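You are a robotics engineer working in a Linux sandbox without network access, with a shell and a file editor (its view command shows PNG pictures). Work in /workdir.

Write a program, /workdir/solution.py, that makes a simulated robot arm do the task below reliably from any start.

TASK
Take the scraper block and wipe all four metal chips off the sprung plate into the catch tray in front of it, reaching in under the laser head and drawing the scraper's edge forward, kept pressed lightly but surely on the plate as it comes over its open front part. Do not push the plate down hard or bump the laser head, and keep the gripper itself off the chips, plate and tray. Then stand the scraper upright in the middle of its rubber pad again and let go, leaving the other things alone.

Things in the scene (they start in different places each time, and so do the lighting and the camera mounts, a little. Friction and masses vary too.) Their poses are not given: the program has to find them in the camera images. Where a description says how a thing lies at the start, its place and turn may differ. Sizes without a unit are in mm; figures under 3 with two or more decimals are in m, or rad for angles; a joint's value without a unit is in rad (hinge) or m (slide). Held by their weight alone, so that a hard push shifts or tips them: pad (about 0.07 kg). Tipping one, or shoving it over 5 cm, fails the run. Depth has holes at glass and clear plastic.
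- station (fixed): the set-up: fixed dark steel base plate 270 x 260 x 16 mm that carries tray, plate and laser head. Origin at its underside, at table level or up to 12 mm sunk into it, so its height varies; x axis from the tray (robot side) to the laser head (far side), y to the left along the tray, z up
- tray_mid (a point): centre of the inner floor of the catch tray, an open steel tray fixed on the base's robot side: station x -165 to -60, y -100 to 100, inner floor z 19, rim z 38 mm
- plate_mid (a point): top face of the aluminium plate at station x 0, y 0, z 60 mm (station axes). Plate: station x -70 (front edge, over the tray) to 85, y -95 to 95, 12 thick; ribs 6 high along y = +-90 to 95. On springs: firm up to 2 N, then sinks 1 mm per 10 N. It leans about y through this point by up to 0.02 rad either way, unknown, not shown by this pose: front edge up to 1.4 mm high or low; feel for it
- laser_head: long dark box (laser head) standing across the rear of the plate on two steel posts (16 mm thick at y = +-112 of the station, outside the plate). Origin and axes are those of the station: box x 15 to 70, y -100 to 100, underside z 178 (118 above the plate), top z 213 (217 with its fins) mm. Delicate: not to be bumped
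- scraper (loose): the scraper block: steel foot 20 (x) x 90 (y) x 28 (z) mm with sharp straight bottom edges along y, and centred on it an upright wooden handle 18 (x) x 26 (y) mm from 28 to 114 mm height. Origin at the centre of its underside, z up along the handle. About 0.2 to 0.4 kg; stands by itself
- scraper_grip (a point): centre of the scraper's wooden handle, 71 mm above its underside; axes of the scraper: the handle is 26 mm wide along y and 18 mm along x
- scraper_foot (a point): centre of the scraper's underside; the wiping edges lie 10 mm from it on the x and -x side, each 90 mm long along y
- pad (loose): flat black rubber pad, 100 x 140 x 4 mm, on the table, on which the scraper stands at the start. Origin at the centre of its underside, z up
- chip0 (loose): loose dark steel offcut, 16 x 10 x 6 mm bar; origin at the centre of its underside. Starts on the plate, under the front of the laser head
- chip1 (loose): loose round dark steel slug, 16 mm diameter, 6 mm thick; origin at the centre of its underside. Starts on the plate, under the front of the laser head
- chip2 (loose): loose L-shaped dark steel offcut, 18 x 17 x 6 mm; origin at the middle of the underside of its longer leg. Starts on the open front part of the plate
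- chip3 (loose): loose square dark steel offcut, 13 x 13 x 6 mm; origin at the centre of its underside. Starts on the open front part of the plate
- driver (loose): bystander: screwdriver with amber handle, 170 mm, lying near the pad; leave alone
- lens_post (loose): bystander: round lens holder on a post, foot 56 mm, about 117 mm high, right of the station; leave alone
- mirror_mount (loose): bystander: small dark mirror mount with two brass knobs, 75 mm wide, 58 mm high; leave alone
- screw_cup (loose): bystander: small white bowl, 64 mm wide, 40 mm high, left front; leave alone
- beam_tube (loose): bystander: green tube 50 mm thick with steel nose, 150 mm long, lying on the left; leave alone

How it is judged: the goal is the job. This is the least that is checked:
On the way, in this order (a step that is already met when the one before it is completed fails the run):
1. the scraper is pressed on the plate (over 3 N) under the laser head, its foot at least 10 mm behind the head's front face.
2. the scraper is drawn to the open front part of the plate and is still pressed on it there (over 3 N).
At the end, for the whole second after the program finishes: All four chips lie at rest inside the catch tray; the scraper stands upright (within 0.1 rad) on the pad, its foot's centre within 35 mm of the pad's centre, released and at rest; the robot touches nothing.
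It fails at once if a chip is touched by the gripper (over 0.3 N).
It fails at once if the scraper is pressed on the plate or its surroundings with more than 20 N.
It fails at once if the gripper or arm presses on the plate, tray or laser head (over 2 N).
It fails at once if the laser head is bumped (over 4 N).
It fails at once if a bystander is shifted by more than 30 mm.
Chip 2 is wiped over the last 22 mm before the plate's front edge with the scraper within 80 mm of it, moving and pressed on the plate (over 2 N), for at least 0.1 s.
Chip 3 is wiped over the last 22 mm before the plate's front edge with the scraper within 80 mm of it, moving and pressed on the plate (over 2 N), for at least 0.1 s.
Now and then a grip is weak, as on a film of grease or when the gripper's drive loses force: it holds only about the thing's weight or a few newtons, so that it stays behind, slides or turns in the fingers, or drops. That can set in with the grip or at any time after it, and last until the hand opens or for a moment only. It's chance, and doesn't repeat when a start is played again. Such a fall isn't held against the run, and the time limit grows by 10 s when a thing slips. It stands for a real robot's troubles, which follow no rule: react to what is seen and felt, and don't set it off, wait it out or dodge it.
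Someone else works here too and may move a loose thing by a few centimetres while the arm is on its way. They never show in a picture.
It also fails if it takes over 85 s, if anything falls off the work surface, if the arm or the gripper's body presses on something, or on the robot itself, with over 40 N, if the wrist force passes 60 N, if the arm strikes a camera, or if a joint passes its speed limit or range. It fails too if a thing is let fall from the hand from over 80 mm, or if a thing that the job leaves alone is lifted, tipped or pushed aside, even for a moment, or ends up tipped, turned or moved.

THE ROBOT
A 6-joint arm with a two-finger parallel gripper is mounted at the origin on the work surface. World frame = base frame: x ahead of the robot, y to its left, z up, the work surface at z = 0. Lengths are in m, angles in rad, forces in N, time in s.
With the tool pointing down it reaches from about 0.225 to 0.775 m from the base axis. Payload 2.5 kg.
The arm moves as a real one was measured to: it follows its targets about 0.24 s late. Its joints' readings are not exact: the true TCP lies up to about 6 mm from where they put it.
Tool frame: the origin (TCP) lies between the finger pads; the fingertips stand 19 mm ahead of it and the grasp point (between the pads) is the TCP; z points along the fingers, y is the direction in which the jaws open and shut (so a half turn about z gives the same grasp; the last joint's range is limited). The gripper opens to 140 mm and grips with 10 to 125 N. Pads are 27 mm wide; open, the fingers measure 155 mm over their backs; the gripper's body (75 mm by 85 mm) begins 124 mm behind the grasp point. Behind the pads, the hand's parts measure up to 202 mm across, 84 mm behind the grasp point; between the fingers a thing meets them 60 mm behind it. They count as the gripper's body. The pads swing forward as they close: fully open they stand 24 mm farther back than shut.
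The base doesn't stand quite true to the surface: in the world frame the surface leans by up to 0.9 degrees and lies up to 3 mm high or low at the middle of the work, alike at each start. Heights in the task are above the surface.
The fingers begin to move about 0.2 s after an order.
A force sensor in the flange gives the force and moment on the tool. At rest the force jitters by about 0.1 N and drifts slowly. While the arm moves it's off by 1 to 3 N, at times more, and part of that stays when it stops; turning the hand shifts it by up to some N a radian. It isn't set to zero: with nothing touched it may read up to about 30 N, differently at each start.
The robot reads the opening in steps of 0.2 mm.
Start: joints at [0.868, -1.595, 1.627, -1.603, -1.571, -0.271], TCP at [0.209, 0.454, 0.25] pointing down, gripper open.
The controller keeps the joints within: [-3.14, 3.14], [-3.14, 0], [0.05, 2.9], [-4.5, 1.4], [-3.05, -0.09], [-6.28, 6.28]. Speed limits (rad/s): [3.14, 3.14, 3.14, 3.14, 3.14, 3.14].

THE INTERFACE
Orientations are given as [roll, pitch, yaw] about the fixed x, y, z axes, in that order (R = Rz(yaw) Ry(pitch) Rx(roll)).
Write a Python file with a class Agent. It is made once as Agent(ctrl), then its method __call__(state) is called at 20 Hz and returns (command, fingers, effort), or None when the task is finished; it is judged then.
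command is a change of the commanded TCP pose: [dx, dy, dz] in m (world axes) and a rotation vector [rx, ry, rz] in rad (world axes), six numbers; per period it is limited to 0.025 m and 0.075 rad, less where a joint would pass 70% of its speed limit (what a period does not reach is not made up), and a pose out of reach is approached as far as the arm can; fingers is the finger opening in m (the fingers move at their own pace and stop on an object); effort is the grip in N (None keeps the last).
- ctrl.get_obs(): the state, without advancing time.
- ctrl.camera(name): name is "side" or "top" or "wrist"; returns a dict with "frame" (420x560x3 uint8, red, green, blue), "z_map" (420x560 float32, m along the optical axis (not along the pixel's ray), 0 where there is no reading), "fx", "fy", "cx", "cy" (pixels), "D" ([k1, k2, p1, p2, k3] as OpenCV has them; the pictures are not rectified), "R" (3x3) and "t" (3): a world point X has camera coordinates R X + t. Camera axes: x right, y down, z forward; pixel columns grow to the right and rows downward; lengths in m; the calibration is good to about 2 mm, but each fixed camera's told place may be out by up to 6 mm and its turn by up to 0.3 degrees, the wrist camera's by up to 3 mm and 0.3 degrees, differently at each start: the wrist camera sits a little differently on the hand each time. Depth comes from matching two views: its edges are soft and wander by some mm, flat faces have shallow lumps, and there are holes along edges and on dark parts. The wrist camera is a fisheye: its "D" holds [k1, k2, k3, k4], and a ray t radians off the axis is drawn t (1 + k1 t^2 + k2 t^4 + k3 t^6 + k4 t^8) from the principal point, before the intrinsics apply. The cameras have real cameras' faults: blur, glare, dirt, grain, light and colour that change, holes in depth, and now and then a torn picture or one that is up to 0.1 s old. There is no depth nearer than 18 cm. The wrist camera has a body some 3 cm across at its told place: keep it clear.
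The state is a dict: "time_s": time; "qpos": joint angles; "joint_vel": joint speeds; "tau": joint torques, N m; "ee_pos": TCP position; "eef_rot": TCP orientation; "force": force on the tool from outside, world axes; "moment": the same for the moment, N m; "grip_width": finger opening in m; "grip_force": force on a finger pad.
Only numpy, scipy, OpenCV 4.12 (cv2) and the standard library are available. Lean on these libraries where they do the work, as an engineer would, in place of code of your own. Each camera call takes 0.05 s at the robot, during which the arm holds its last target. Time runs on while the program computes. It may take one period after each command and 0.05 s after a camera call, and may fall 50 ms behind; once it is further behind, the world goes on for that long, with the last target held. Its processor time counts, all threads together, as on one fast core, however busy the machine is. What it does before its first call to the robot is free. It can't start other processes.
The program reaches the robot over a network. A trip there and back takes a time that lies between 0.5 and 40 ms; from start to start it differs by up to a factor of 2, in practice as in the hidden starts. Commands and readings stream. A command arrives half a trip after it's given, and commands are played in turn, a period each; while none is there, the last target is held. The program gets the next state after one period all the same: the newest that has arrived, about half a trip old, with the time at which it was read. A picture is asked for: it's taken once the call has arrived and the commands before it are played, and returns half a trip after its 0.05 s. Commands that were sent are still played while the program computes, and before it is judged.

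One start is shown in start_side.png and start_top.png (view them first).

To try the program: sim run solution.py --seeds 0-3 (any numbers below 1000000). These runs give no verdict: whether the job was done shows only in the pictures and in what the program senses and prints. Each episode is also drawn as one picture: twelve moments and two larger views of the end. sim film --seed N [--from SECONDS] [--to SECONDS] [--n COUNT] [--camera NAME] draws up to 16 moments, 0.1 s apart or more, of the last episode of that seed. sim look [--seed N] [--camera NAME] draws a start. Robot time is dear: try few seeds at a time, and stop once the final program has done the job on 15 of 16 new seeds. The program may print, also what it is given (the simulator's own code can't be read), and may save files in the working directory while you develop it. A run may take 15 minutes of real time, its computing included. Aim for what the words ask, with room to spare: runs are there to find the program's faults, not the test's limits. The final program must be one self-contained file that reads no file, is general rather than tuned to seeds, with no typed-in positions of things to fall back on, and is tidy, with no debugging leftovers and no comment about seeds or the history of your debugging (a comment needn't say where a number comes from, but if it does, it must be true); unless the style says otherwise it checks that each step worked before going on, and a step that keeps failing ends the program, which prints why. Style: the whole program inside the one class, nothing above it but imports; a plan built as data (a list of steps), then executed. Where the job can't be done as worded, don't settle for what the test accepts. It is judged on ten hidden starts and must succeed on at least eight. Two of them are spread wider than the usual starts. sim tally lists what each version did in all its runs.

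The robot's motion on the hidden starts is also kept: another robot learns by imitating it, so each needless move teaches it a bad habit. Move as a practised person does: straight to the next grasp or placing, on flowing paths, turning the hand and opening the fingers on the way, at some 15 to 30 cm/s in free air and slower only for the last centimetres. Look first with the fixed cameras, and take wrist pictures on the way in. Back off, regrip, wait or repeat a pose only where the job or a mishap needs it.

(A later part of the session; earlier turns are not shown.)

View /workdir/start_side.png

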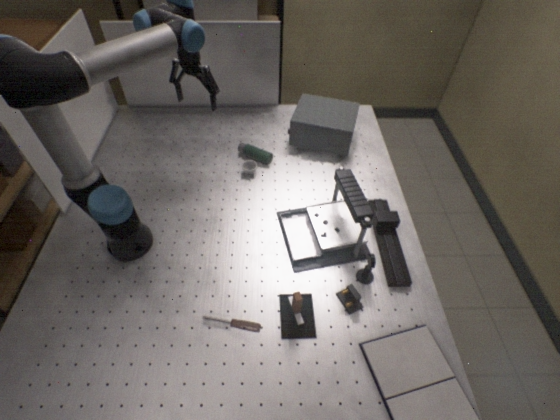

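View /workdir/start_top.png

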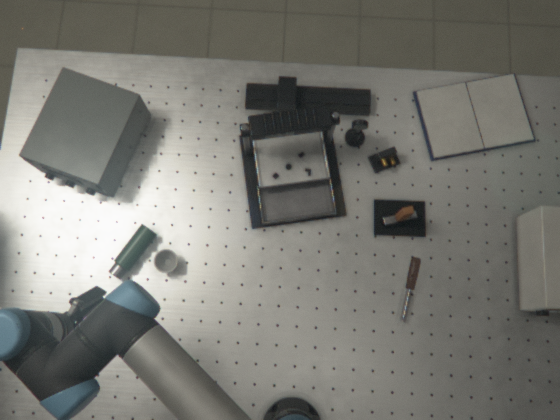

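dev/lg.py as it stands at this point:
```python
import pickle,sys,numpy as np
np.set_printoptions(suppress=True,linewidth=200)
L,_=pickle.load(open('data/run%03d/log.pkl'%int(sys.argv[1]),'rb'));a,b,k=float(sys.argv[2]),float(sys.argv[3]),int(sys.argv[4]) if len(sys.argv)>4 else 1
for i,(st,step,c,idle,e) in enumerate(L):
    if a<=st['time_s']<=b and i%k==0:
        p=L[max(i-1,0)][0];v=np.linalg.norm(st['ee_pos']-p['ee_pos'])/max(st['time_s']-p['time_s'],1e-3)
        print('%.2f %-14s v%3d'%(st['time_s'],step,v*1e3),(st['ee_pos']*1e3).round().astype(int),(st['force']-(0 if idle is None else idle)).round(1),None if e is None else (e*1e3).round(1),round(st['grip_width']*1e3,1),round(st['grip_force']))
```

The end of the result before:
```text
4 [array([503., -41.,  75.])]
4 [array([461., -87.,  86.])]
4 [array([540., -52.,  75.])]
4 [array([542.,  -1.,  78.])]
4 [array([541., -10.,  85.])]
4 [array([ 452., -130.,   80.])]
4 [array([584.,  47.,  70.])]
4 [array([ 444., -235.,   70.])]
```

```bash
cd /workdir; cat > dev/ends.py <<'E'
import cv2,numpy as np,sys,glob,os
I=[]
for s in sys.argv[1:]:
    f=max(glob.glob('/workdir/pics/film_*_%s.png'%s),key=os.path.getmtime);im=cv2.imread(f)[675:]
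    a=np.hstack([im[60:330,60:400],im[70:340,760:1110]]);a=np.uint8(255*(a/255)**.75);cv2.putText(a,s,(5,25),0,.8,(0,255,255),2);I.append(a)
n=2 if len(I)<9 else 3
I+=[I[0]*0]*(-len(I)%n)
o=np.vstack([np.hstack(I[k:k+n]) for k in range(0,len(I),n)])
cv2.imwrite('/workdir/data/a.png',cv2.resize(o,None,fx=2000/o.shape[1],fy=2000/o.shape[1],interpolation=cv2.INTER_CUBIC))
E
sim run dev/logged.py --seeds 1-4; python dev/ends.py 1 2 3 4
```

View /workdir/data/a.png

```text
seed 1: ran (27.99 s, 0.06 s of it while the program computed)
  peaks (forces smoothed over 0.04 s; joint_speed as a share of its limit): {'wrist_N': 8.07, 'joint_speed': 0.42}
  printed:
    /workdir/data/run003
      4.6-5.1 grip held [ 0.2 -0.4 71.3] [ 0.003  0.004 -0.006]
    5.7 s: the scraper slipped 4 mm and 0.00 rad
      8.2-9.8 enter {'start': 0.042, 'lane': -0.039, 'tilts': [0.611, 0.611]} chips [[-47, -32, 17, 32], [-32, -15, -39, -22], [15, 31, -59, -47], [14, 30, 33, 46]]
      9.8-11.3 press h -1.1
      11.3-14.1 draw Fz 5.5..8.8 |F|max 9.0 h -2.5
      14.1-14.6 inspect held [ 2.  -1.1 75.3] [ 0.003  0.023 -0.003]
      14.6-16.3 enter {'start': 0.042, 'lane': 0.019, 'tilts': [0.611, 0.611]} chips [[-46, -34, 17, 30], [15, 31, 31, 49]]
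      16.3-17.6 press h -0.3
      17.6-20.5 draw Fz 5.4..8.5 |F|max 8.8 h -1.5
      20.5-21.0 inspect held [ 3.8 -0.8 75.2] [0.    0.038 0.005]
      21.0-23.8 carry_to_pad held [ 3.9 -2.1 75.3] [-0.001  0.04   0.001]
      23.8-25.4 set_down h -0.3 F 6.3
      25.7-26.6 withdraw off [ 0.7 -1.1 -0.4]
    The scraper stands on its pad after 2 stroke(s); the plate is clear.
seed 2: ran (25.67 s, 0.12 s of it while the program computed)
  peaks (forces smoothed over 0.04 s; joint_speed as a share of its limit): {'wrist_N': 13.05, 'joint_speed': 0.36}
  printed:
    /workdir/data/run001
      4.3-4.8 grip held [ 0.1  2.  71.4] [-0.001  0.006  0.013]
      7.0-8.5 enter {'start': 0.036, 'lane': -0.028, 'tilts': [0.541, 0.541]} chips [[-43, -27, 32, 49], [-31, -14, -44, -22], [11, 25, -39, -24], [20, 35, 42, 56]]
      8.5-9.8 press h -0.6
      9.8-12.5 draw Fz 5.1..9.0 |F|max 9.4 h -1.7
      12.5-13.0 inspect held [ 2.2  2.  71.5] [-0.     0.029  0.013]
      13.0-14.7 enter {'start': 0.047, 'lane': 0.026, 'tilts': [0.646, 0.646]} chips [[-42, -26, 33, 47], [19, 36, 41, 56]]
      14.7-16.0 press h -0.3
      16.0-19.0 draw Fz 5.3..8.9 |F|max 9.4 h -1.3
      19.0-19.5 inspect held [ 3.9  2.1 71.4] [-0.001  0.045  0.015]
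      19.5-21.4 carry_to_pad held [ 4.   1.8 71.4] [-0.     0.047  0.02 ]
      21.4-23.1 set_down h -0.3 F 11.2
      23.4-24.3 withdraw off [ 0.  -0.4 -0.2]
    The scraper stands on its pad after 2 stroke(s); the plate is clear.
seed 3: ran (26.75 s, 0.06 s of it while the program computed)
  peaks (forces smoothed over 0.04 s; joint_speed as a share of its limit): {'wrist_N': 8.5, 'joint_speed': 0.35}
  printed:
    /workdir/data/run002
      4.5-5.0 grip held [ 0.2 -0.2 71. ] [ 0.003 -0.     0.007]
      7.7-9.1 enter {'start': 0.03, 'lane': -0.02, 'tilts': [0.524, 0.524]} chips [[-46, -35, 8, 20], [-37, -18, -61, -45], [-9, 7, -30, -10], [17, 33, 49, 66]]
      9.1-10.6 press h -0.8
      10.6-13.2 draw Fz 5.4..8.7 |F|max 9.2 h -1.9
      13.2-13.7 inspect held [ 1.7  1.  71. ] [0.009 0.013 0.007]
      13.7-15.3 enter {'start': 0.043, 'lane': 0.036, 'tilts': [0.593, 0.593]} chips [[15, 32, 49, 66]]
      15.3-16.8 press h -0.7
      16.8-19.6 draw Fz 5.2..9.0 |F|max 9.1 h -1.6
      19.6-20.1 inspect held [ 2.9  0.7 71. ] [0.006 0.027 0.002]
      20.1-22.5 carry_to_pad held [ 2.9  1.  71.1] [0.006 0.025 0.003]
      22.5-24.1 set_down h -0.4 F 7.5
      24.4-25.3 withdraw off [ 0.2 -0.2 -0.3]
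    The scraper stands on its pad after 2 stroke(s); the plate is clear.
seed 4: ran (26.72 s, 0.07 s of it while the program computed)
  peaks (forces smoothed over 0.04 s; joint_speed as a share of its limit): {'wrist_N': 8.16, 'joint_speed': 0.37}
  printed:
    /workdir/data/run004
      4.3-4.8 grip held [-0.2  0.6 71.1] [ 0.004 -0.005 -0.   ]
    8.8 s: the scraper slipped 8 mm and 0.06 rad
      7.5-9.3 enter {'start': 0.036, 'lane': -0.001, 'tilts': [0.559, 0.559]} chips [[-43, -33, 22, 34], [-37, -28, 20, 35], [-30, -16, -30, -12], [11, 25, -34, -20], [19, 36, 52, 67]]
      9.3-10.5 press h 0.1
      10.5-13.2 draw Fz 5.3..9.4 |F|max 9.6 h -1.2
      13.2-13.7 inspect held [-6.8  1.8 74.3] [ 0.001 -0.063 -0.001]
      13.7-15.4 enter {'start': 0.048, 'lane': 0.036, 'tilts': [0.663, 0.663]} chips [[18, 37, 51, 66]]
      15.4-16.8 press h -0.6
      16.8-19.7 draw Fz 5.3..8.8 |F|max 9.0 h -1.6
      19.7-20.2 inspect held [-5.8  0.7 74.1] [ 0.    -0.053 -0.01 ]
      20.2-22.5 carry_to_pad held [-5.8  1.5 74.1] [ 0.    -0.055 -0.012]
      22.5-24.1 set_down h -0.1 F 7.5
      24.4-25.3 withdraw off [ 0.7 -0.2 -0.3]
    The scraper stands on its pad after 2 stroke(s); the plate is clear.
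seed 1 drawn, picture: /workdir/pics/film_14_1.png
seed 2 drawn, picture: /workdir/pics/film_14_2.png
seed 3 drawn, picture: /workdir/pics/film_14_3.png
seed 4 drawn, picture: /workdir/pics/film_14_4.png
4 run
```

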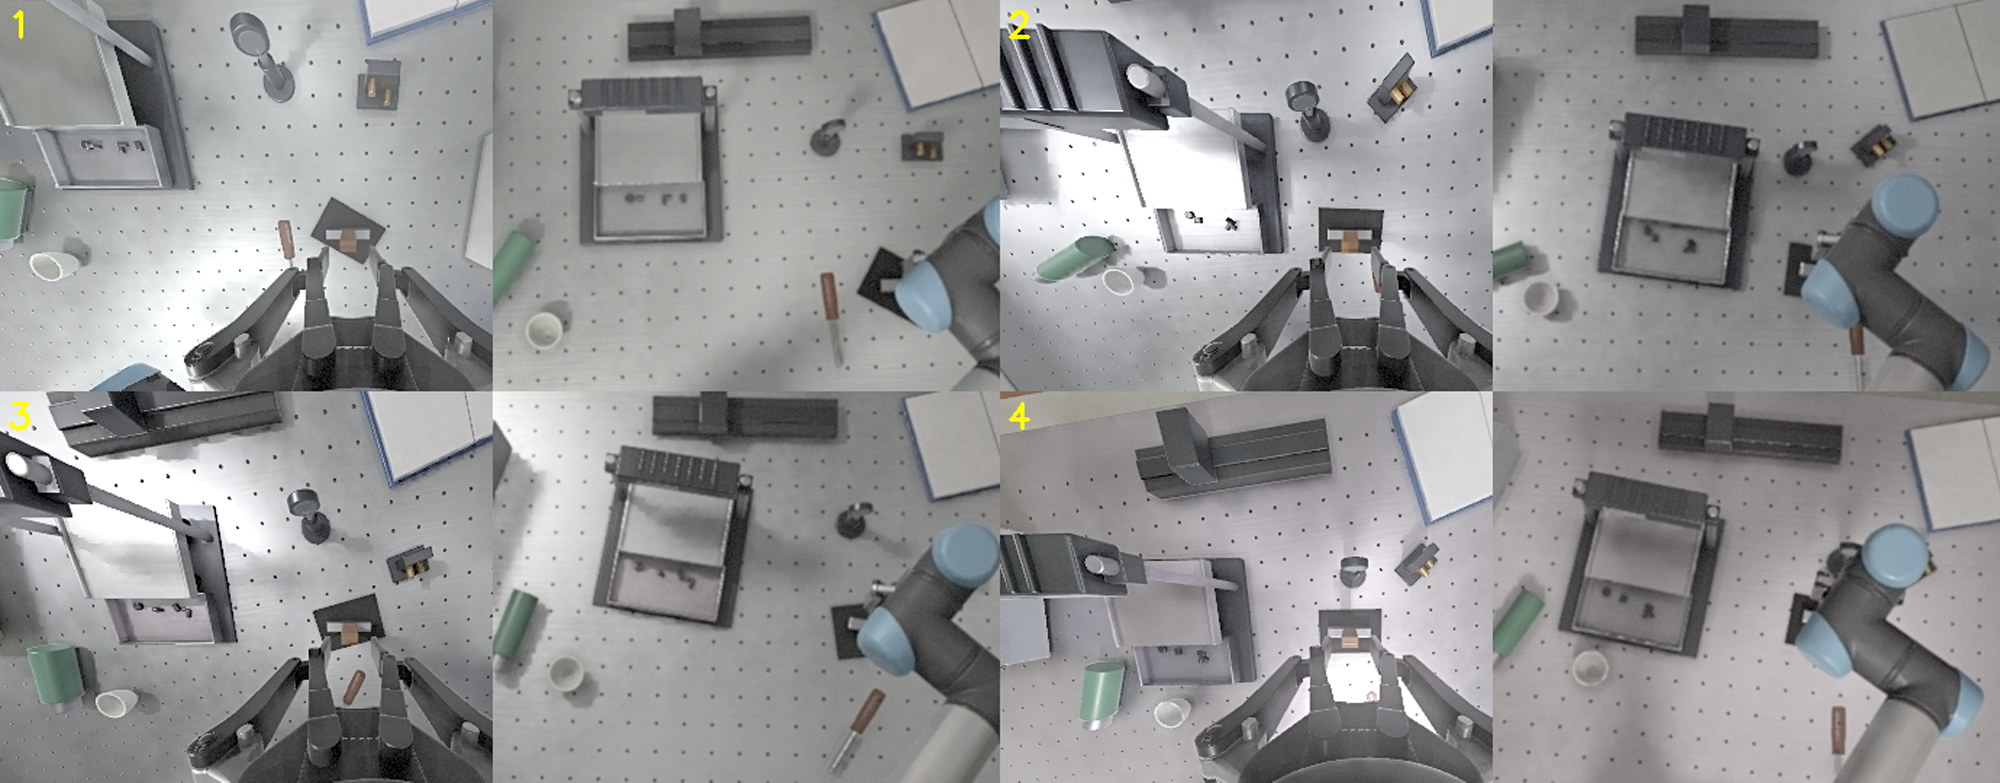

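```bash
cd /workdir; python dev/lg.py 3 4.9 6; python dev/lg.py 4 7.3 9.4; sim run dev/logged.py --seeds 6-11; python dev/ends.py 6 7 8 9 10 11
```

View /workdir/data/a.png

```text
4.92 grip           v  4 [ 384 -321   80] [-7.8 -4.8 -1.6] None 49.7 0
4.97 grip           v  3 [ 384 -321   80] [-8.  -5.3 -1.7] None 37.3 0
5.02 grip           v  5 [ 384 -322   80] [ -7.3 -11.    0.8] None 25.3 40
5.07 grip           v  3 [ 384 -322   80] [-8.3 -4.2  4.2] None 24.6 107
5.12 lift           v  0 [ 384 -322   80] [-8.2 -3.3  5.7] [-261.9 -479.9  -54.5] 24.6 107
5.22 lift           v  0 [ 384 -322   80] [-8.4 -2.7  6.4] [-261.9 -480.   -54.5] 24.6 107
5.28 lift           v  0 [ 384 -322   80] [-8.  -2.5  6.2] [-261.9 -480.   -54.5] 24.6 107
5.33 lift           v  1 [ 384 -322   80] [-8.2 -3.4  2.8] [-261.9 -479.9  -54.5] 24.6 107
5.38 lift           v  3 [ 384 -322   80] [-8.  -4.4 -4. ] [-262.  -479.9  -54.3] 24.6 108
5.42 lift           v  7 [ 384 -322   81] [-8.2 -4.6 -3.8] [-262.2 -479.7  -54. ] 24.9 79
5.47 lift           v 17 [ 384 -322   82] [-8.3 -4.7 -4.1] [-262.3 -479.6  -53.1] 25.6 24
5.53 lift           v 27 [ 384 -322   83] [-7.5 -4.1 -3.5] [-262.3 -479.6  -51.8] 25.6 20
5.58 lift           v 37 [ 384 -322   85] [-8.  -5.1 -4.7] [-262.2 -479.6  -49.9] 24.3 107
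5.62 lift           v 44 [ 384 -322   87] [-9.1 -4.5 -5.3] [-262.3 -479.7  -47.7] 24.3 107
5.67 carry_to_plate v 53 [ 384 -322   90] [-7.8 -3.8 -5.1] [-262.4 -479.7  -49.1] 24.3 107
5.78 carry_to_plate v 57 [ 384 -322   96] [-7.8 -5.2 -5.2] [-262.4 -479.8  -42.9] 24.3 107
5.83 carry_to_plate v 48 [ 384 -322   98] [-8.  -4.6 -5. ] [-262.4 -479.8  -40.4] 24.3 107
5.88 carry_to_plate v 43 [ 384 -321  101] [-8.8 -4.4 -5.4] [-262.3 -479.5  -38.2] 24.3 107
5.93 carry_to_plate v 45 [ 384 -321  103] [-8.5 -4.8 -5.2] [-262.  -478.7  -36.1] 24.3 107
5.98 carry_to_plate v 52 [ 385 -319  105] [-10.3  -6.2  -5.2] [-261.4 -477.1  -34.1] 24.3 107
7.31 carry_to_plate v156 [538 138 144] [-5.2  5.2 -5.6] [-69.6 -50.   17. ] 24.8 107
7.36 carry_to_plate v155 [537 145 144] [-5.4  5.  -6.4] [-69.4 -42.3  17.5] 24.8 107
7.41 carry_to_plate v152 [537 153 144] [-6.8  5.1 -7.6] [-69.1 -34.9  18.1] 24.8 107
7.46 carry_to_plate v144 [536 160 144] [-6.5  6.4 -6.7] [-68.8 -27.8  18.7] 24.8 107
7.51 enter          v130 [536 167 144] [-6.7  6.4 -7.2] [-68.9 -21.8  18.3] 24.8 107
7.62 enter          v 98 [535 177 145] [-6.6  6.  -6.9] [-68.3 -11.4  19.9] 24.8 107
7.67 enter          v 63 [535 180 145] [-6.7  6.3 -8. ] [-68.1  -8.3  20.6] 24.8 107
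7.72 enter          v 45 [535 183 145] [-6.5  6.  -6.9] [-67.6  -6.1  21.1] 24.8 107
7.77 enter          v 31 [536 184 146] [-6.   5.8 -7.4] [-67.1  -4.6  21.4] 24.8 107
7.82 enter          v 26 [536 185 146] [-5.7  5.5 -7.4] [-66.   -3.5  21.6] 24.8 107
7.87 enter          v 33 [538 186 146] [-5.7  6.4 -6.6] [-64.3  -2.8  21.7] 24.8 107
7.92 enter          v 44 [540 186 146] [-12.6   7.   -8.5] [-62.   -2.4  21.7] 24.6 108
7.97 enter          v 56 [543 186 145] [-7.   6.3 -7.5] [-59.2  -2.   21.4] 24.6 107
8.02 enter          v 73 [547 186 145] [-8.   5.8 -6.7] [-55.4  -1.7  21.2] 24.6 107
8.07 enter          v 86 [551 186 145] [-7.1  5.4 -7.7] [-51.   -1.6  20.9] 24.6 107
8.12 enter          v 96 [556 185 144] [-6.7  5.5 -7.8] [-46.1  -1.4  20.5] 24.6 107
8.17 enter          v103 [561 185 144] [-6.6  4.9 -7.7] [-40.9  -1.3  20. ] 24.6 107
8.22 enter          v109 [566 184 143] [-7.6  6.5 -7.4] [-35.4  -1.3  19.5] 24.6 107
8.27 enter          v112 [572 184 143] [-7.   6.2 -7. ] [-29.7  -1.2  19. ] 24.6 107
8.32 enter          v115 [578 183 142] [-6.7  6.9 -7.8] [-23.9  -1.2  18.5] 24.6 107
8.37 enter          v116 [583 183 142] [-6.9  6.4 -7.7] [-18.   -1.1  17.9] 24.6 107
8.42 enter          v118 [589 182 141] [-8.   5.7 -7.7] [-12.1  -1.1  17.3] 24.6 107
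8.47 enter          v119 [595 182 141] [-7.6  6.5 -6.9] [-6.1 -1.1 16.7] 24.6 107
8.52 enter          v119 [601 181 140] [-7.5  5.6 -7.8] [-0.1 -1.  16.2] 24.6 107
8.57 enter          v116 [607 180 139] [-7.6  5.7 -8.1] [ 5.8 -1.  15.6] 24.6 107
8.62 enter          v110 [612 180 139] [-6.1  5.1 -7. ] [11.3 -1.  15. ] 24.6 107
8.67 enter          v101 [617 179 138] [-5.8  6.  -7.7] [16.4 -1.  14.5] 24.6 107
8.72 enter          v 89 [622 179 138] [-7.2  6.4 -7.8] [20.9 -1.  14. ] 24.6 107
8.77 enter          v 76 [625 179 137] [-5.9  6.3 -7.2] [24.7 -1.  13.6] 24.6 107
8.82 enter          v 61 [628 178 137] [-6.4  5.  -7.9] [23.  -1.5  7.1] 24.6 107
8.93 enter          v 39 [633 178 137] [-7.1  5.5 -6.9] [27.3 -1.5  6.7] 24.6 107
8.97 enter          v 22 [634 178 137] [-6.4  5.5 -7.6] [28.4 -1.5  6.6] 24.6 107
9.03 enter          v 16 [635 178 137] [-6.7  6.3 -7.7] [29.4 -1.5  6.7] 24.6 107
9.07 enter          v 11 [635 177 137] [-6.6  5.1 -7.5] [30.2 -1.5  7. ] 24.6 107
9.12 enter          v  7 [636 177 137] [-6.7  5.9 -7. ] [30.9 -1.4  7.3] 24.6 107
9.18 enter          v 10 [636 177 137] [-7.2  6.3 -6.9] [31.6 -1.3  7.9] 24.6 107
9.22 enter          v 10 [636 177 138] [-5.8  5.7 -6.4] [32.4 -1.3  8.6] 24.6 107
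9.28 enter          v 10 [636 177 138] [-7.   5.1 -7.9] [33.1 -1.3  9.3] 24.6 107
9.32 press          v 10 [636 177 139] [-0.3 -0.1  0. ] [33.7 -1.2 10. ] 24.6 107
9.38 press          v  8 [636 177 139] [-0.3  0.1 -0.2] [34.3 -1.2 10.6] 24.6 107
seed 6: ran (26.51 s, 0.06 s of it while the program computed)
  peaks (forces smoothed over 0.04 s; joint_speed as a share of its limit): {'wrist_N': 9.94, 'joint_speed': 0.32}
  printed:
    /workdir/data/run007
      4.7-5.2 grip held [ 0.1  1.4 71.3] [0.003 0.003 0.009]
      8.0-9.5 enter {'start': 0.03, 'lane': -0.033, 'tilts': [0.524, 0.524]} chips [[-55, -41, 26, 41], [-32, -16, -17, -2], [-19, -1, -48, -33], [2, 17, 25, 39]]
      9.5-10.8 press h -0.3
      10.8-13.4 draw Fz 5.3..8.3 |F|max 8.5 h -1.5
      13.4-13.9 inspect held [ 2.5  2.1 71.1] [0.005 0.026 0.001]
      13.9-15.6 enter {'start': 0.031, 'lane': 0.011, 'tilts': [0.524, 0.524]} chips [[-48, -40, 28, 41], [3, 20, 22, 38]]
      15.6-16.9 press h -0.2
      16.9-19.5 draw Fz 5.7..8.6 |F|max 8.7 h -1.2
      19.5-20.0 inspect held [ 4.   1.5 71.1] [ 0.007  0.039 -0.008]
      20.0-22.3 carry_to_pad held [ 4.   2.  71.1] [0.004 0.04  0.002]
      22.3-23.9 set_down h -0.1 F 8.1
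      24.2-25.1 withdraw off [ 0.   0.1 -0.3]
    The scraper stands on its pad after 2 stroke(s); the plate is clear.
seed 7: ran (28.52 s, 0.1 s of it while the program computed)
  peaks (forces smoothed over 0.04 s; joint_speed as a share of its limit): {'wrist_N': 10.36, 'joint_speed': 0.3}
  printed:
    /workdir/data/run005
      4.7-5.2 grip held [-0.2  0.4 71.3] [ 0.003 -0.004 -0.001]
      8.7-10.2 enter {'start': 0.03, 'lane': -0.015, 'tilts': [0.524, 0.524]} chips [[-34, -24, -56, -46], [-34, -29, -42, -35], [-34, -23, 11, 25], [7, 16, -41, -28], [21, 36, 44, 60]]
      10.2-11.6 press h -1.0
      11.6-14.2 draw Fz 5.4..8.9 |F|max 9.2 h -1.9
      14.2-14.7 inspect held [ 2.3  0.6 71.3] [-0.     0.021  0.001]
      14.7-16.2 enter {'start': 0.045, 'lane': 0.03, 'tilts': [0.646, 0.646]} chips [[19, 34, 48, 60]]
      16.2-17.6 press h -0.9
      17.6-20.5 draw Fz 5.5..8.9 |F|max 9.2 h -1.8
      20.5-21.0 inspect held [ 3.2  0.5 71.2] [ 0.001  0.03  -0.009]
      21.0-24.2 carry_to_pad held [ 3.4  0.3 71.3] [ 0.     0.03  -0.001]
      24.2-25.9 set_down h -0.7 F 7.8
      26.2-27.1 withdraw off [-0.  -0.1 -0.6]
    The scraper stands on its pad after 2 stroke(s); the plate is clear.
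seed 8: ran (25.43 s, 0.06 s of it while the program computed)
  peaks (forces smoothed over 0.04 s; joint_speed as a share of its limit): {'wrist_N': 10.73, 'joint_speed': 0.31}
  printed:
    /workdir/data/run006
      4.4-4.9 grip held [-0.3  0.9 71.2] [ 0.005 -0.001 -0.004]
      7.4-8.8 enter {'start': 0.03, 'lane': -0.039, 'tilts': [0.524, 0.524]} chips [[-51, -38, 23, 36], [-24, -12, -29, -14], [-9, 8, -60, -42], [-4, 10, 18, 33]]
      8.8-10.1 press h -0.1
      10.1-13.0 draw Fz 1.7..8.6 |F|max 8.8 h -2.7
    13.5 s: the scraper slipped 5 mm and 0.05 rad
      13.0-13.5 inspect held [ 5.1  0.8 71.8] [-0.004  0.05   0.009]
      13.5-14.9 enter {'start': 0.022, 'lane': 0.004, 'tilts': [0.524, 0.524]} chips [[-49, -39, 23, 34], [-4, 11, 15, 31]]
      14.9-16.2 press h 0.0
      16.2-18.6 draw Fz 5.6..8.2 |F|max 8.6 h -1.1
      18.6-19.1 inspect held [ 6.9  0.6 71.8] [0.    0.068 0.006]
      19.1-21.2 carry_to_pad held [ 7.   0.7 71.7] [0.    0.07  0.006]
      21.2-22.8 set_down h -0.1 F 10.1
      23.1-24.0 withdraw off [ 0.3 -0.4 -0.3]
    The scraper stands on its pad after 2 stroke(s); the plate is clear.
seed 9: ran (25.07 s, 0.08 s of it while the program computed)
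  peaks (forces smoothed over 0.04 s; joint_speed as a share of its limit): {'wrist_N': 10.79, 'joint_speed': 0.28}
  printed:
    /workdir/data/run008
      4.2-4.7 grip held [-0.2  2.2 71.4] [ 0.002 -0.001  0.01 ]
      6.9-8.3 enter {'start': 0.03, 'lane': -0.027, 'tilts': [0.524, 0.524]} chips [[-44, -32, -57, -41], [-37, -24, 37, 50], [5, 14, -33, -17], [7, 24, 42, 56]]
      8.3-9.7 press h -0.9
      9.7-12.2 draw Fz 5.2..8.6 |F|max 9.0 h -1.8
      12.2-12.8 inspect held [ 1.7  2.4 71.5] [0.002 0.02  0.017]
      12.8-14.3 enter {'start': 0.034, 'lane': 0.027, 'tilts': [0.559, 0.559]} chips [[-37, -26, 38, 50], [7, 23, 43, 57]]
      14.3-15.7 press h -0.7
      15.7-18.4 draw Fz 5.6..9.4 |F|max 9.6 h -1.5
      18.4-18.9 inspect held [ 3.   2.8 71.5] [0.004 0.029 0.008]
      18.9-20.8 carry_to_pad held [ 3.   2.9 71.4] [0.003 0.031 0.012]
      20.8-22.5 set_down h -0.4 F 9.1
      22.8-23.7 withdraw off [ 0.5 -0.1 -0.4]
    The scraper stands on its pad after 2 stroke(s); the plate is clear.
seed 10: ran (26.95 s)
  peaks (forces smoothed over 0.04 s; joint_speed as a share of its limit): {'wrist_N': 7.23, 'joint_speed': 0.39}
  printed:
    /workdir/data/run010
      5.4-5.9 grip held [-0.1 -0.9 71.2] [ 0.002 -0.002 -0.006]
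      9.2-10.7 enter {'start': 0.042, 'lane': -0.027, 'tilts': [0.611, 0.611]} chips [[-43, -32, -55, -34], [-55, -41, 27, 41], [-34, -28, -46, -38], [-25, -9, -9, 8], [17, 31, -30, -15]]
      10.7-12.2 press h -1.1
      12.2-15.0 draw Fz 5.7..8.8 |F|max 9.0 h -2.5
      15.0-15.5 inspect held [ 2.3 -1.  74. ] [ 0.005  0.023 -0.01 ]
      15.5-16.6 enter {'start': -0.03, 'lane': 0.011, 'tilts': [0.524, 0.524]} chips [[-55, -41, 27, 41]]
      16.6-18.0 press h -0.7
      18.0-19.2 draw Fz 5.2..8.0 |F|max 8.4 h -1.7
      19.2-19.8 inspect held [ 3.3 -0.9 73.7] [ 0.003  0.032 -0.005]
      19.8-22.6 carry_to_pad held [ 3.5 -0.5 74. ] [0.005 0.034 0.002]
      22.6-24.3 set_down h -0.6 F 7.1
      24.6-25.5 withdraw off [-0.1  0.1 -0.4]
    The scraper stands on its pad after 2 stroke(s); the plate is clear.
seed 11: ran (25.88 s)
  peaks (forces smoothed over 0.04 s; joint_speed as a share of its limit): {'wrist_N': 8.44, 'joint_speed': 0.29}
  printed:
    /workdir/data/run009
      4.8-5.3 grip held [-0.4  1.8 71.5] [-0.002 -0.001  0.005]
      7.7-9.2 enter {'start': 0.03, 'lane': -0.034, 'tilts': [0.524, 0.524]} chips [[-43, -24, -64, -47], [-28, -16, 36, 48], [-9, 6, -20, -7], [14, 29, 50, 65]]
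      9.2-10.4 press h 0.2
      10.4-12.9 draw Fz 5.4..8.4 |F|max 8.8 h -1.4
      12.9-13.4 inspect held [ 1.1  2.4 71.5] [-0.002  0.013 -0.003]
      13.4-15.1 enter {'start': 0.042, 'lane': 0.035, 'tilts': [0.593, 0.593]} chips [[-27, -14, 35, 48], [13, 31, 49, 65]]
      15.1-16.3 press h 0.6
      16.3-19.1 draw Fz 5.9..8.5 |F|max 8.8 h -0.8
      19.1-19.5 inspect held [ 2.4  2.8 71.5] [-0.004  0.026 -0.003]
      19.5-21.6 carry_to_pad held [ 2.5  2.8 71.4] [-0.002  0.027 -0.004]
      21.6-23.3 set_down h -0.4 F 7.2
      23.6-24.5 withdraw off [ 0.6 -0.8 -0.7]
    The scraper stands on its pad after 2 stroke(s); the plate is clear.
seed 6 drawn, picture: /workdir/pics/film_20_6.png
seed 7 drawn, picture: /workdir/pics/film_20_7.png
seed 8 drawn, picture: /workdir/pics/film_20_8.png
seed 9 drawn, picture: /workdir/pics/film_20_9.png
seed 10 drawn, picture: /workdir/pics/film_20_10.png
seed 11 drawn, picture: /workdir/pics/film_20_11.png
6 run
```

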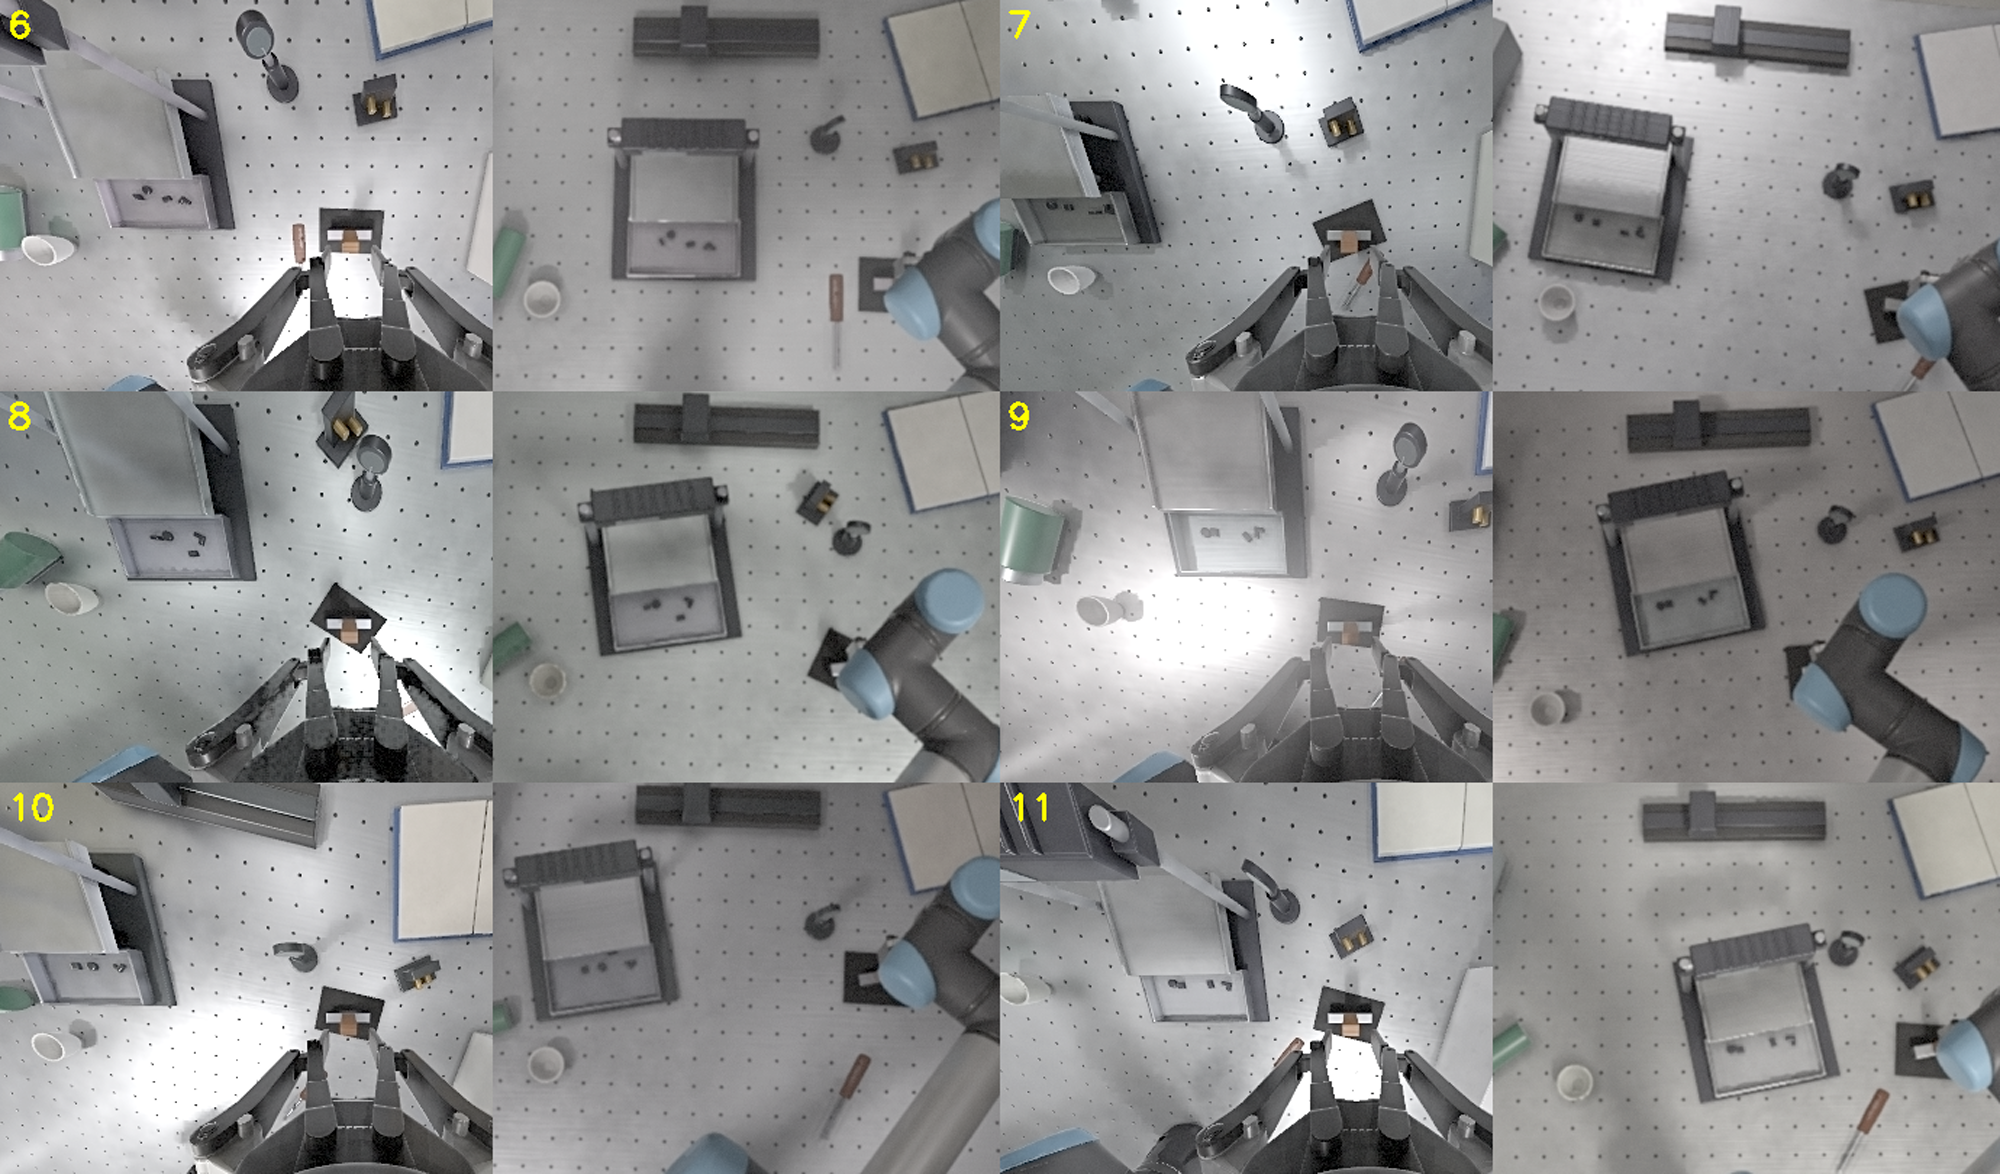

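```bash
cd /workdir; cat > dev/scan.py <<'E'
import pickle,sys,glob,numpy as np
for d in sorted(glob.glob('data/run*'))[int(sys.argv[1]):]:
    L,_=pickle.load(open(d+'/log.pkl','rb'));o=[]
    for p,c in zip(L,L[1:]):
        if c[4] is None or p[4] is None:continue
        a,b=p[0],c[0]
        if abs(a['grip_width']-b['grip_width'])>5e-5 or abs(a['grip_force']-b['grip_force'])>3 or (np.linalg.norm(a['force']-b['force'])>4.5 and c[1] not in('lift','inspect','set_down')):o.append('%.2f %s w%.1f f%d dF%.0f'%(b['time_s'],c[1][:5],b['grip_width']*1e3,b['grip_force'],np.linalg.norm(a['force']-b['force'])))
    print(d,'; '.join(o[:14]))
E
python dev/scan.py 0; python dev/lg.py 6 10 13.2 2
```

```text
data/run000 14.65 draw w24.4 f108 dF3; 21.67 draw w24.4 f112 dF2
data/run001 12.29 draw w24.6 f112 dF1; 18.86 draw w24.4 f118 dF2
data/run002 13.13 draw w24.4 f114 dF2
data/run003 5.42 lift w24.9 f78 dF0; 5.47 lift w25.6 f24 dF0; 5.53 lift w25.6 f20 dF1; 5.58 lift w24.3 f107 dF2
data/run004 7.92 enter w24.6 f107 dF7; 7.97 enter w24.6 f107 dF6; 12.93 draw w24.4 f111 dF2; 12.97 draw w24.4 f114 dF1
data/run005 14.07 draw w24.4 f113 dF2; 14.17 inspe w24.3 f121 dF1
data/run006 10.50 draw w25.6 f34 dF2; 10.55 draw w25.8 f20 dF1; 10.65 draw w24.6 f107 dF2; 18.51 draw w24.4 f120 dF1
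data/run007 13.38 draw w24.4 f109 dF2; 13.53 inspe w24.4 f115 dF1
data/run008 4.81 lift w24.6 f106 dF1; 4.96 lift w24.4 f107 dF6; 12.20 draw w24.4 f113 dF1; 12.30 inspe w24.3 f119 dF1; 18.32 draw w24.3 f124 dF4
data/run009 12.90 draw w24.6 f114 dF1; 19.02 draw w24.6 f118 dF3
data/run010 6.64 carry w25.5 f46 dF1; 6.69 carry w25.6 f27 dF1; 6.79 carry w24.4 f107 dF1
10.00 press          v  2 [636  83 118] [-0.8 -0.2  5. ] [ 30.1 -39.   -0. ] 24.6 107
10.10 draw           v  1 [636  83 117] [-1.7  0.2  6.4] [ 30.2 -39.   -0.2] 24.6 107
10.20 draw           v  1 [636  83 117] [-1.  -0.4  6.7] [ 30.2 -39.1  -0.3] 24.6 107
10.30 draw           v  8 [636  83 117] [ 1.2 -0.2  5.8] [ 29.6 -39.1  -0.3] 24.6 107
10.40 draw           v 21 [634  83 117] [1.3 0.1 5.6] [ 27.8 -39.1  -0.4] 24.6 107
10.50 draw           v 35 [631  82 117] [0.4 0.1 1.9] [ 24.4 -39.   -1.1] 25.6 34
10.60 draw           v 37 [627  81 116] [1.3 0.3 2.4] [ 20.6 -39.   -1.4] 25.8 19
10.70 draw           v 30 [624  81 116] [0.6 0.1 2.7] [ 17.3 -39.   -1.6] 24.6 107
10.80 draw           v 17 [621  80 116] [1.4 0.5 3.9] [ 15.2 -39.1  -1.7] 24.6 107
10.90 draw           v 10 [620  80 116] [ 1.8 -0.5  4.3] [ 14.  -39.1  -1.8] 24.6 107
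11.00 draw           v  9 [619  80 116] [1.6 0.7 6.1] [ 13.1 -39.1  -2. ] 24.6 107
11.10 draw           v 17 [618  80 116] [2.2 0.4 5.4] [ 11.7 -39.1  -2.1] 24.6 107
11.20 draw           v 27 [615  79 116] [1.7 1.2 6.2] [  9.1 -39.1  -2.2] 24.6 107
11.30 draw           v 36 [612  79 116] [2.2 0.3 6.8] [  5.7 -39.1  -2.3] 24.6 107
11.40 draw           v 40 [608  78 116] [2.3 0.3 6. ] [  1.7 -39.2  -2.4] 24.6 107
11.50 draw           v 42 [604  77 116] [2.  0.1 6.6] [ -2.6 -39.2  -2.4] 24.6 107
11.60 draw           v 43 [600  76 116] [2.2 0.6 7.5] [ -6.9 -39.2  -2.5] 24.6 107
11.70 draw           v 44 [595  76 116] [1.5 0.  8.1] [-11.3 -39.2  -2.6] 24.6 107
11.80 draw           v 44 [591  75 116] [ 2.  -0.3  8. ] [-15.8 -39.2  -2.6] 24.6 107
11.90 draw           v 44 [586  74 116] [1.6 0.2 7.7] [-20.3 -39.2  -2.6] 24.6 107
12.00 draw           v 44 [582  73 116] [1.6 0.3 7.7] [-24.8 -39.2  -2.6] 24.6 107
12.10 draw           v 44 [578  72 116] [1.4 0.3 7.5] [-29.3 -39.2  -2.6] 24.6 107
12.20 draw           v 45 [573  72 116] [2.2 0.7 8.2] [-33.8 -39.2  -2.7] 24.6 107
12.30 draw           v 44 [569  71 116] [1.6 0.3 8.2] [-38.3 -39.2  -2.7] 24.6 107
12.40 draw           v 45 [564  70 116] [ 2.6 -0.5  7.3] [-42.8 -39.2  -2.7] 24.6 107
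12.50 draw           v 45 [560  69 116] [ 2.6 -0.2  7.7] [-47.3 -39.2  -2.7] 24.6 107
12.60 draw           v 45 [555  69 116] [ 1.8 -0.2  7.3] [-51.8 -39.2  -2.7] 24.6 107
12.70 draw           v 45 [551  68 116] [ 2.8 -0.1  7. ] [-56.3 -39.2  -2.7] 24.6 107
12.80 draw           v 43 [547  67 116] [ 1.8 -0.2  7.9] [-60.7 -39.2  -2.8] 24.6 107
12.90 draw           v 27 [543  66 116] [2.4 0.8 7.4] [-63.9 -39.2  -2.8] 24.6 107
13.00 inspect        v 14 [542  66 116] [2.7 0.2 7.5] [-65.6 -39.2  -2.7] 24.6 107
13.10 inspect        v  9 [541  66 116] [1.  0.1 5.9] [-66.7 -39.2  -3.1] 24.6 110
13.20 inspect        v  6 [540  66 116] [1.4 0.8 3.3] [-67.2 -39.1  -2.8] 24.6 110
```

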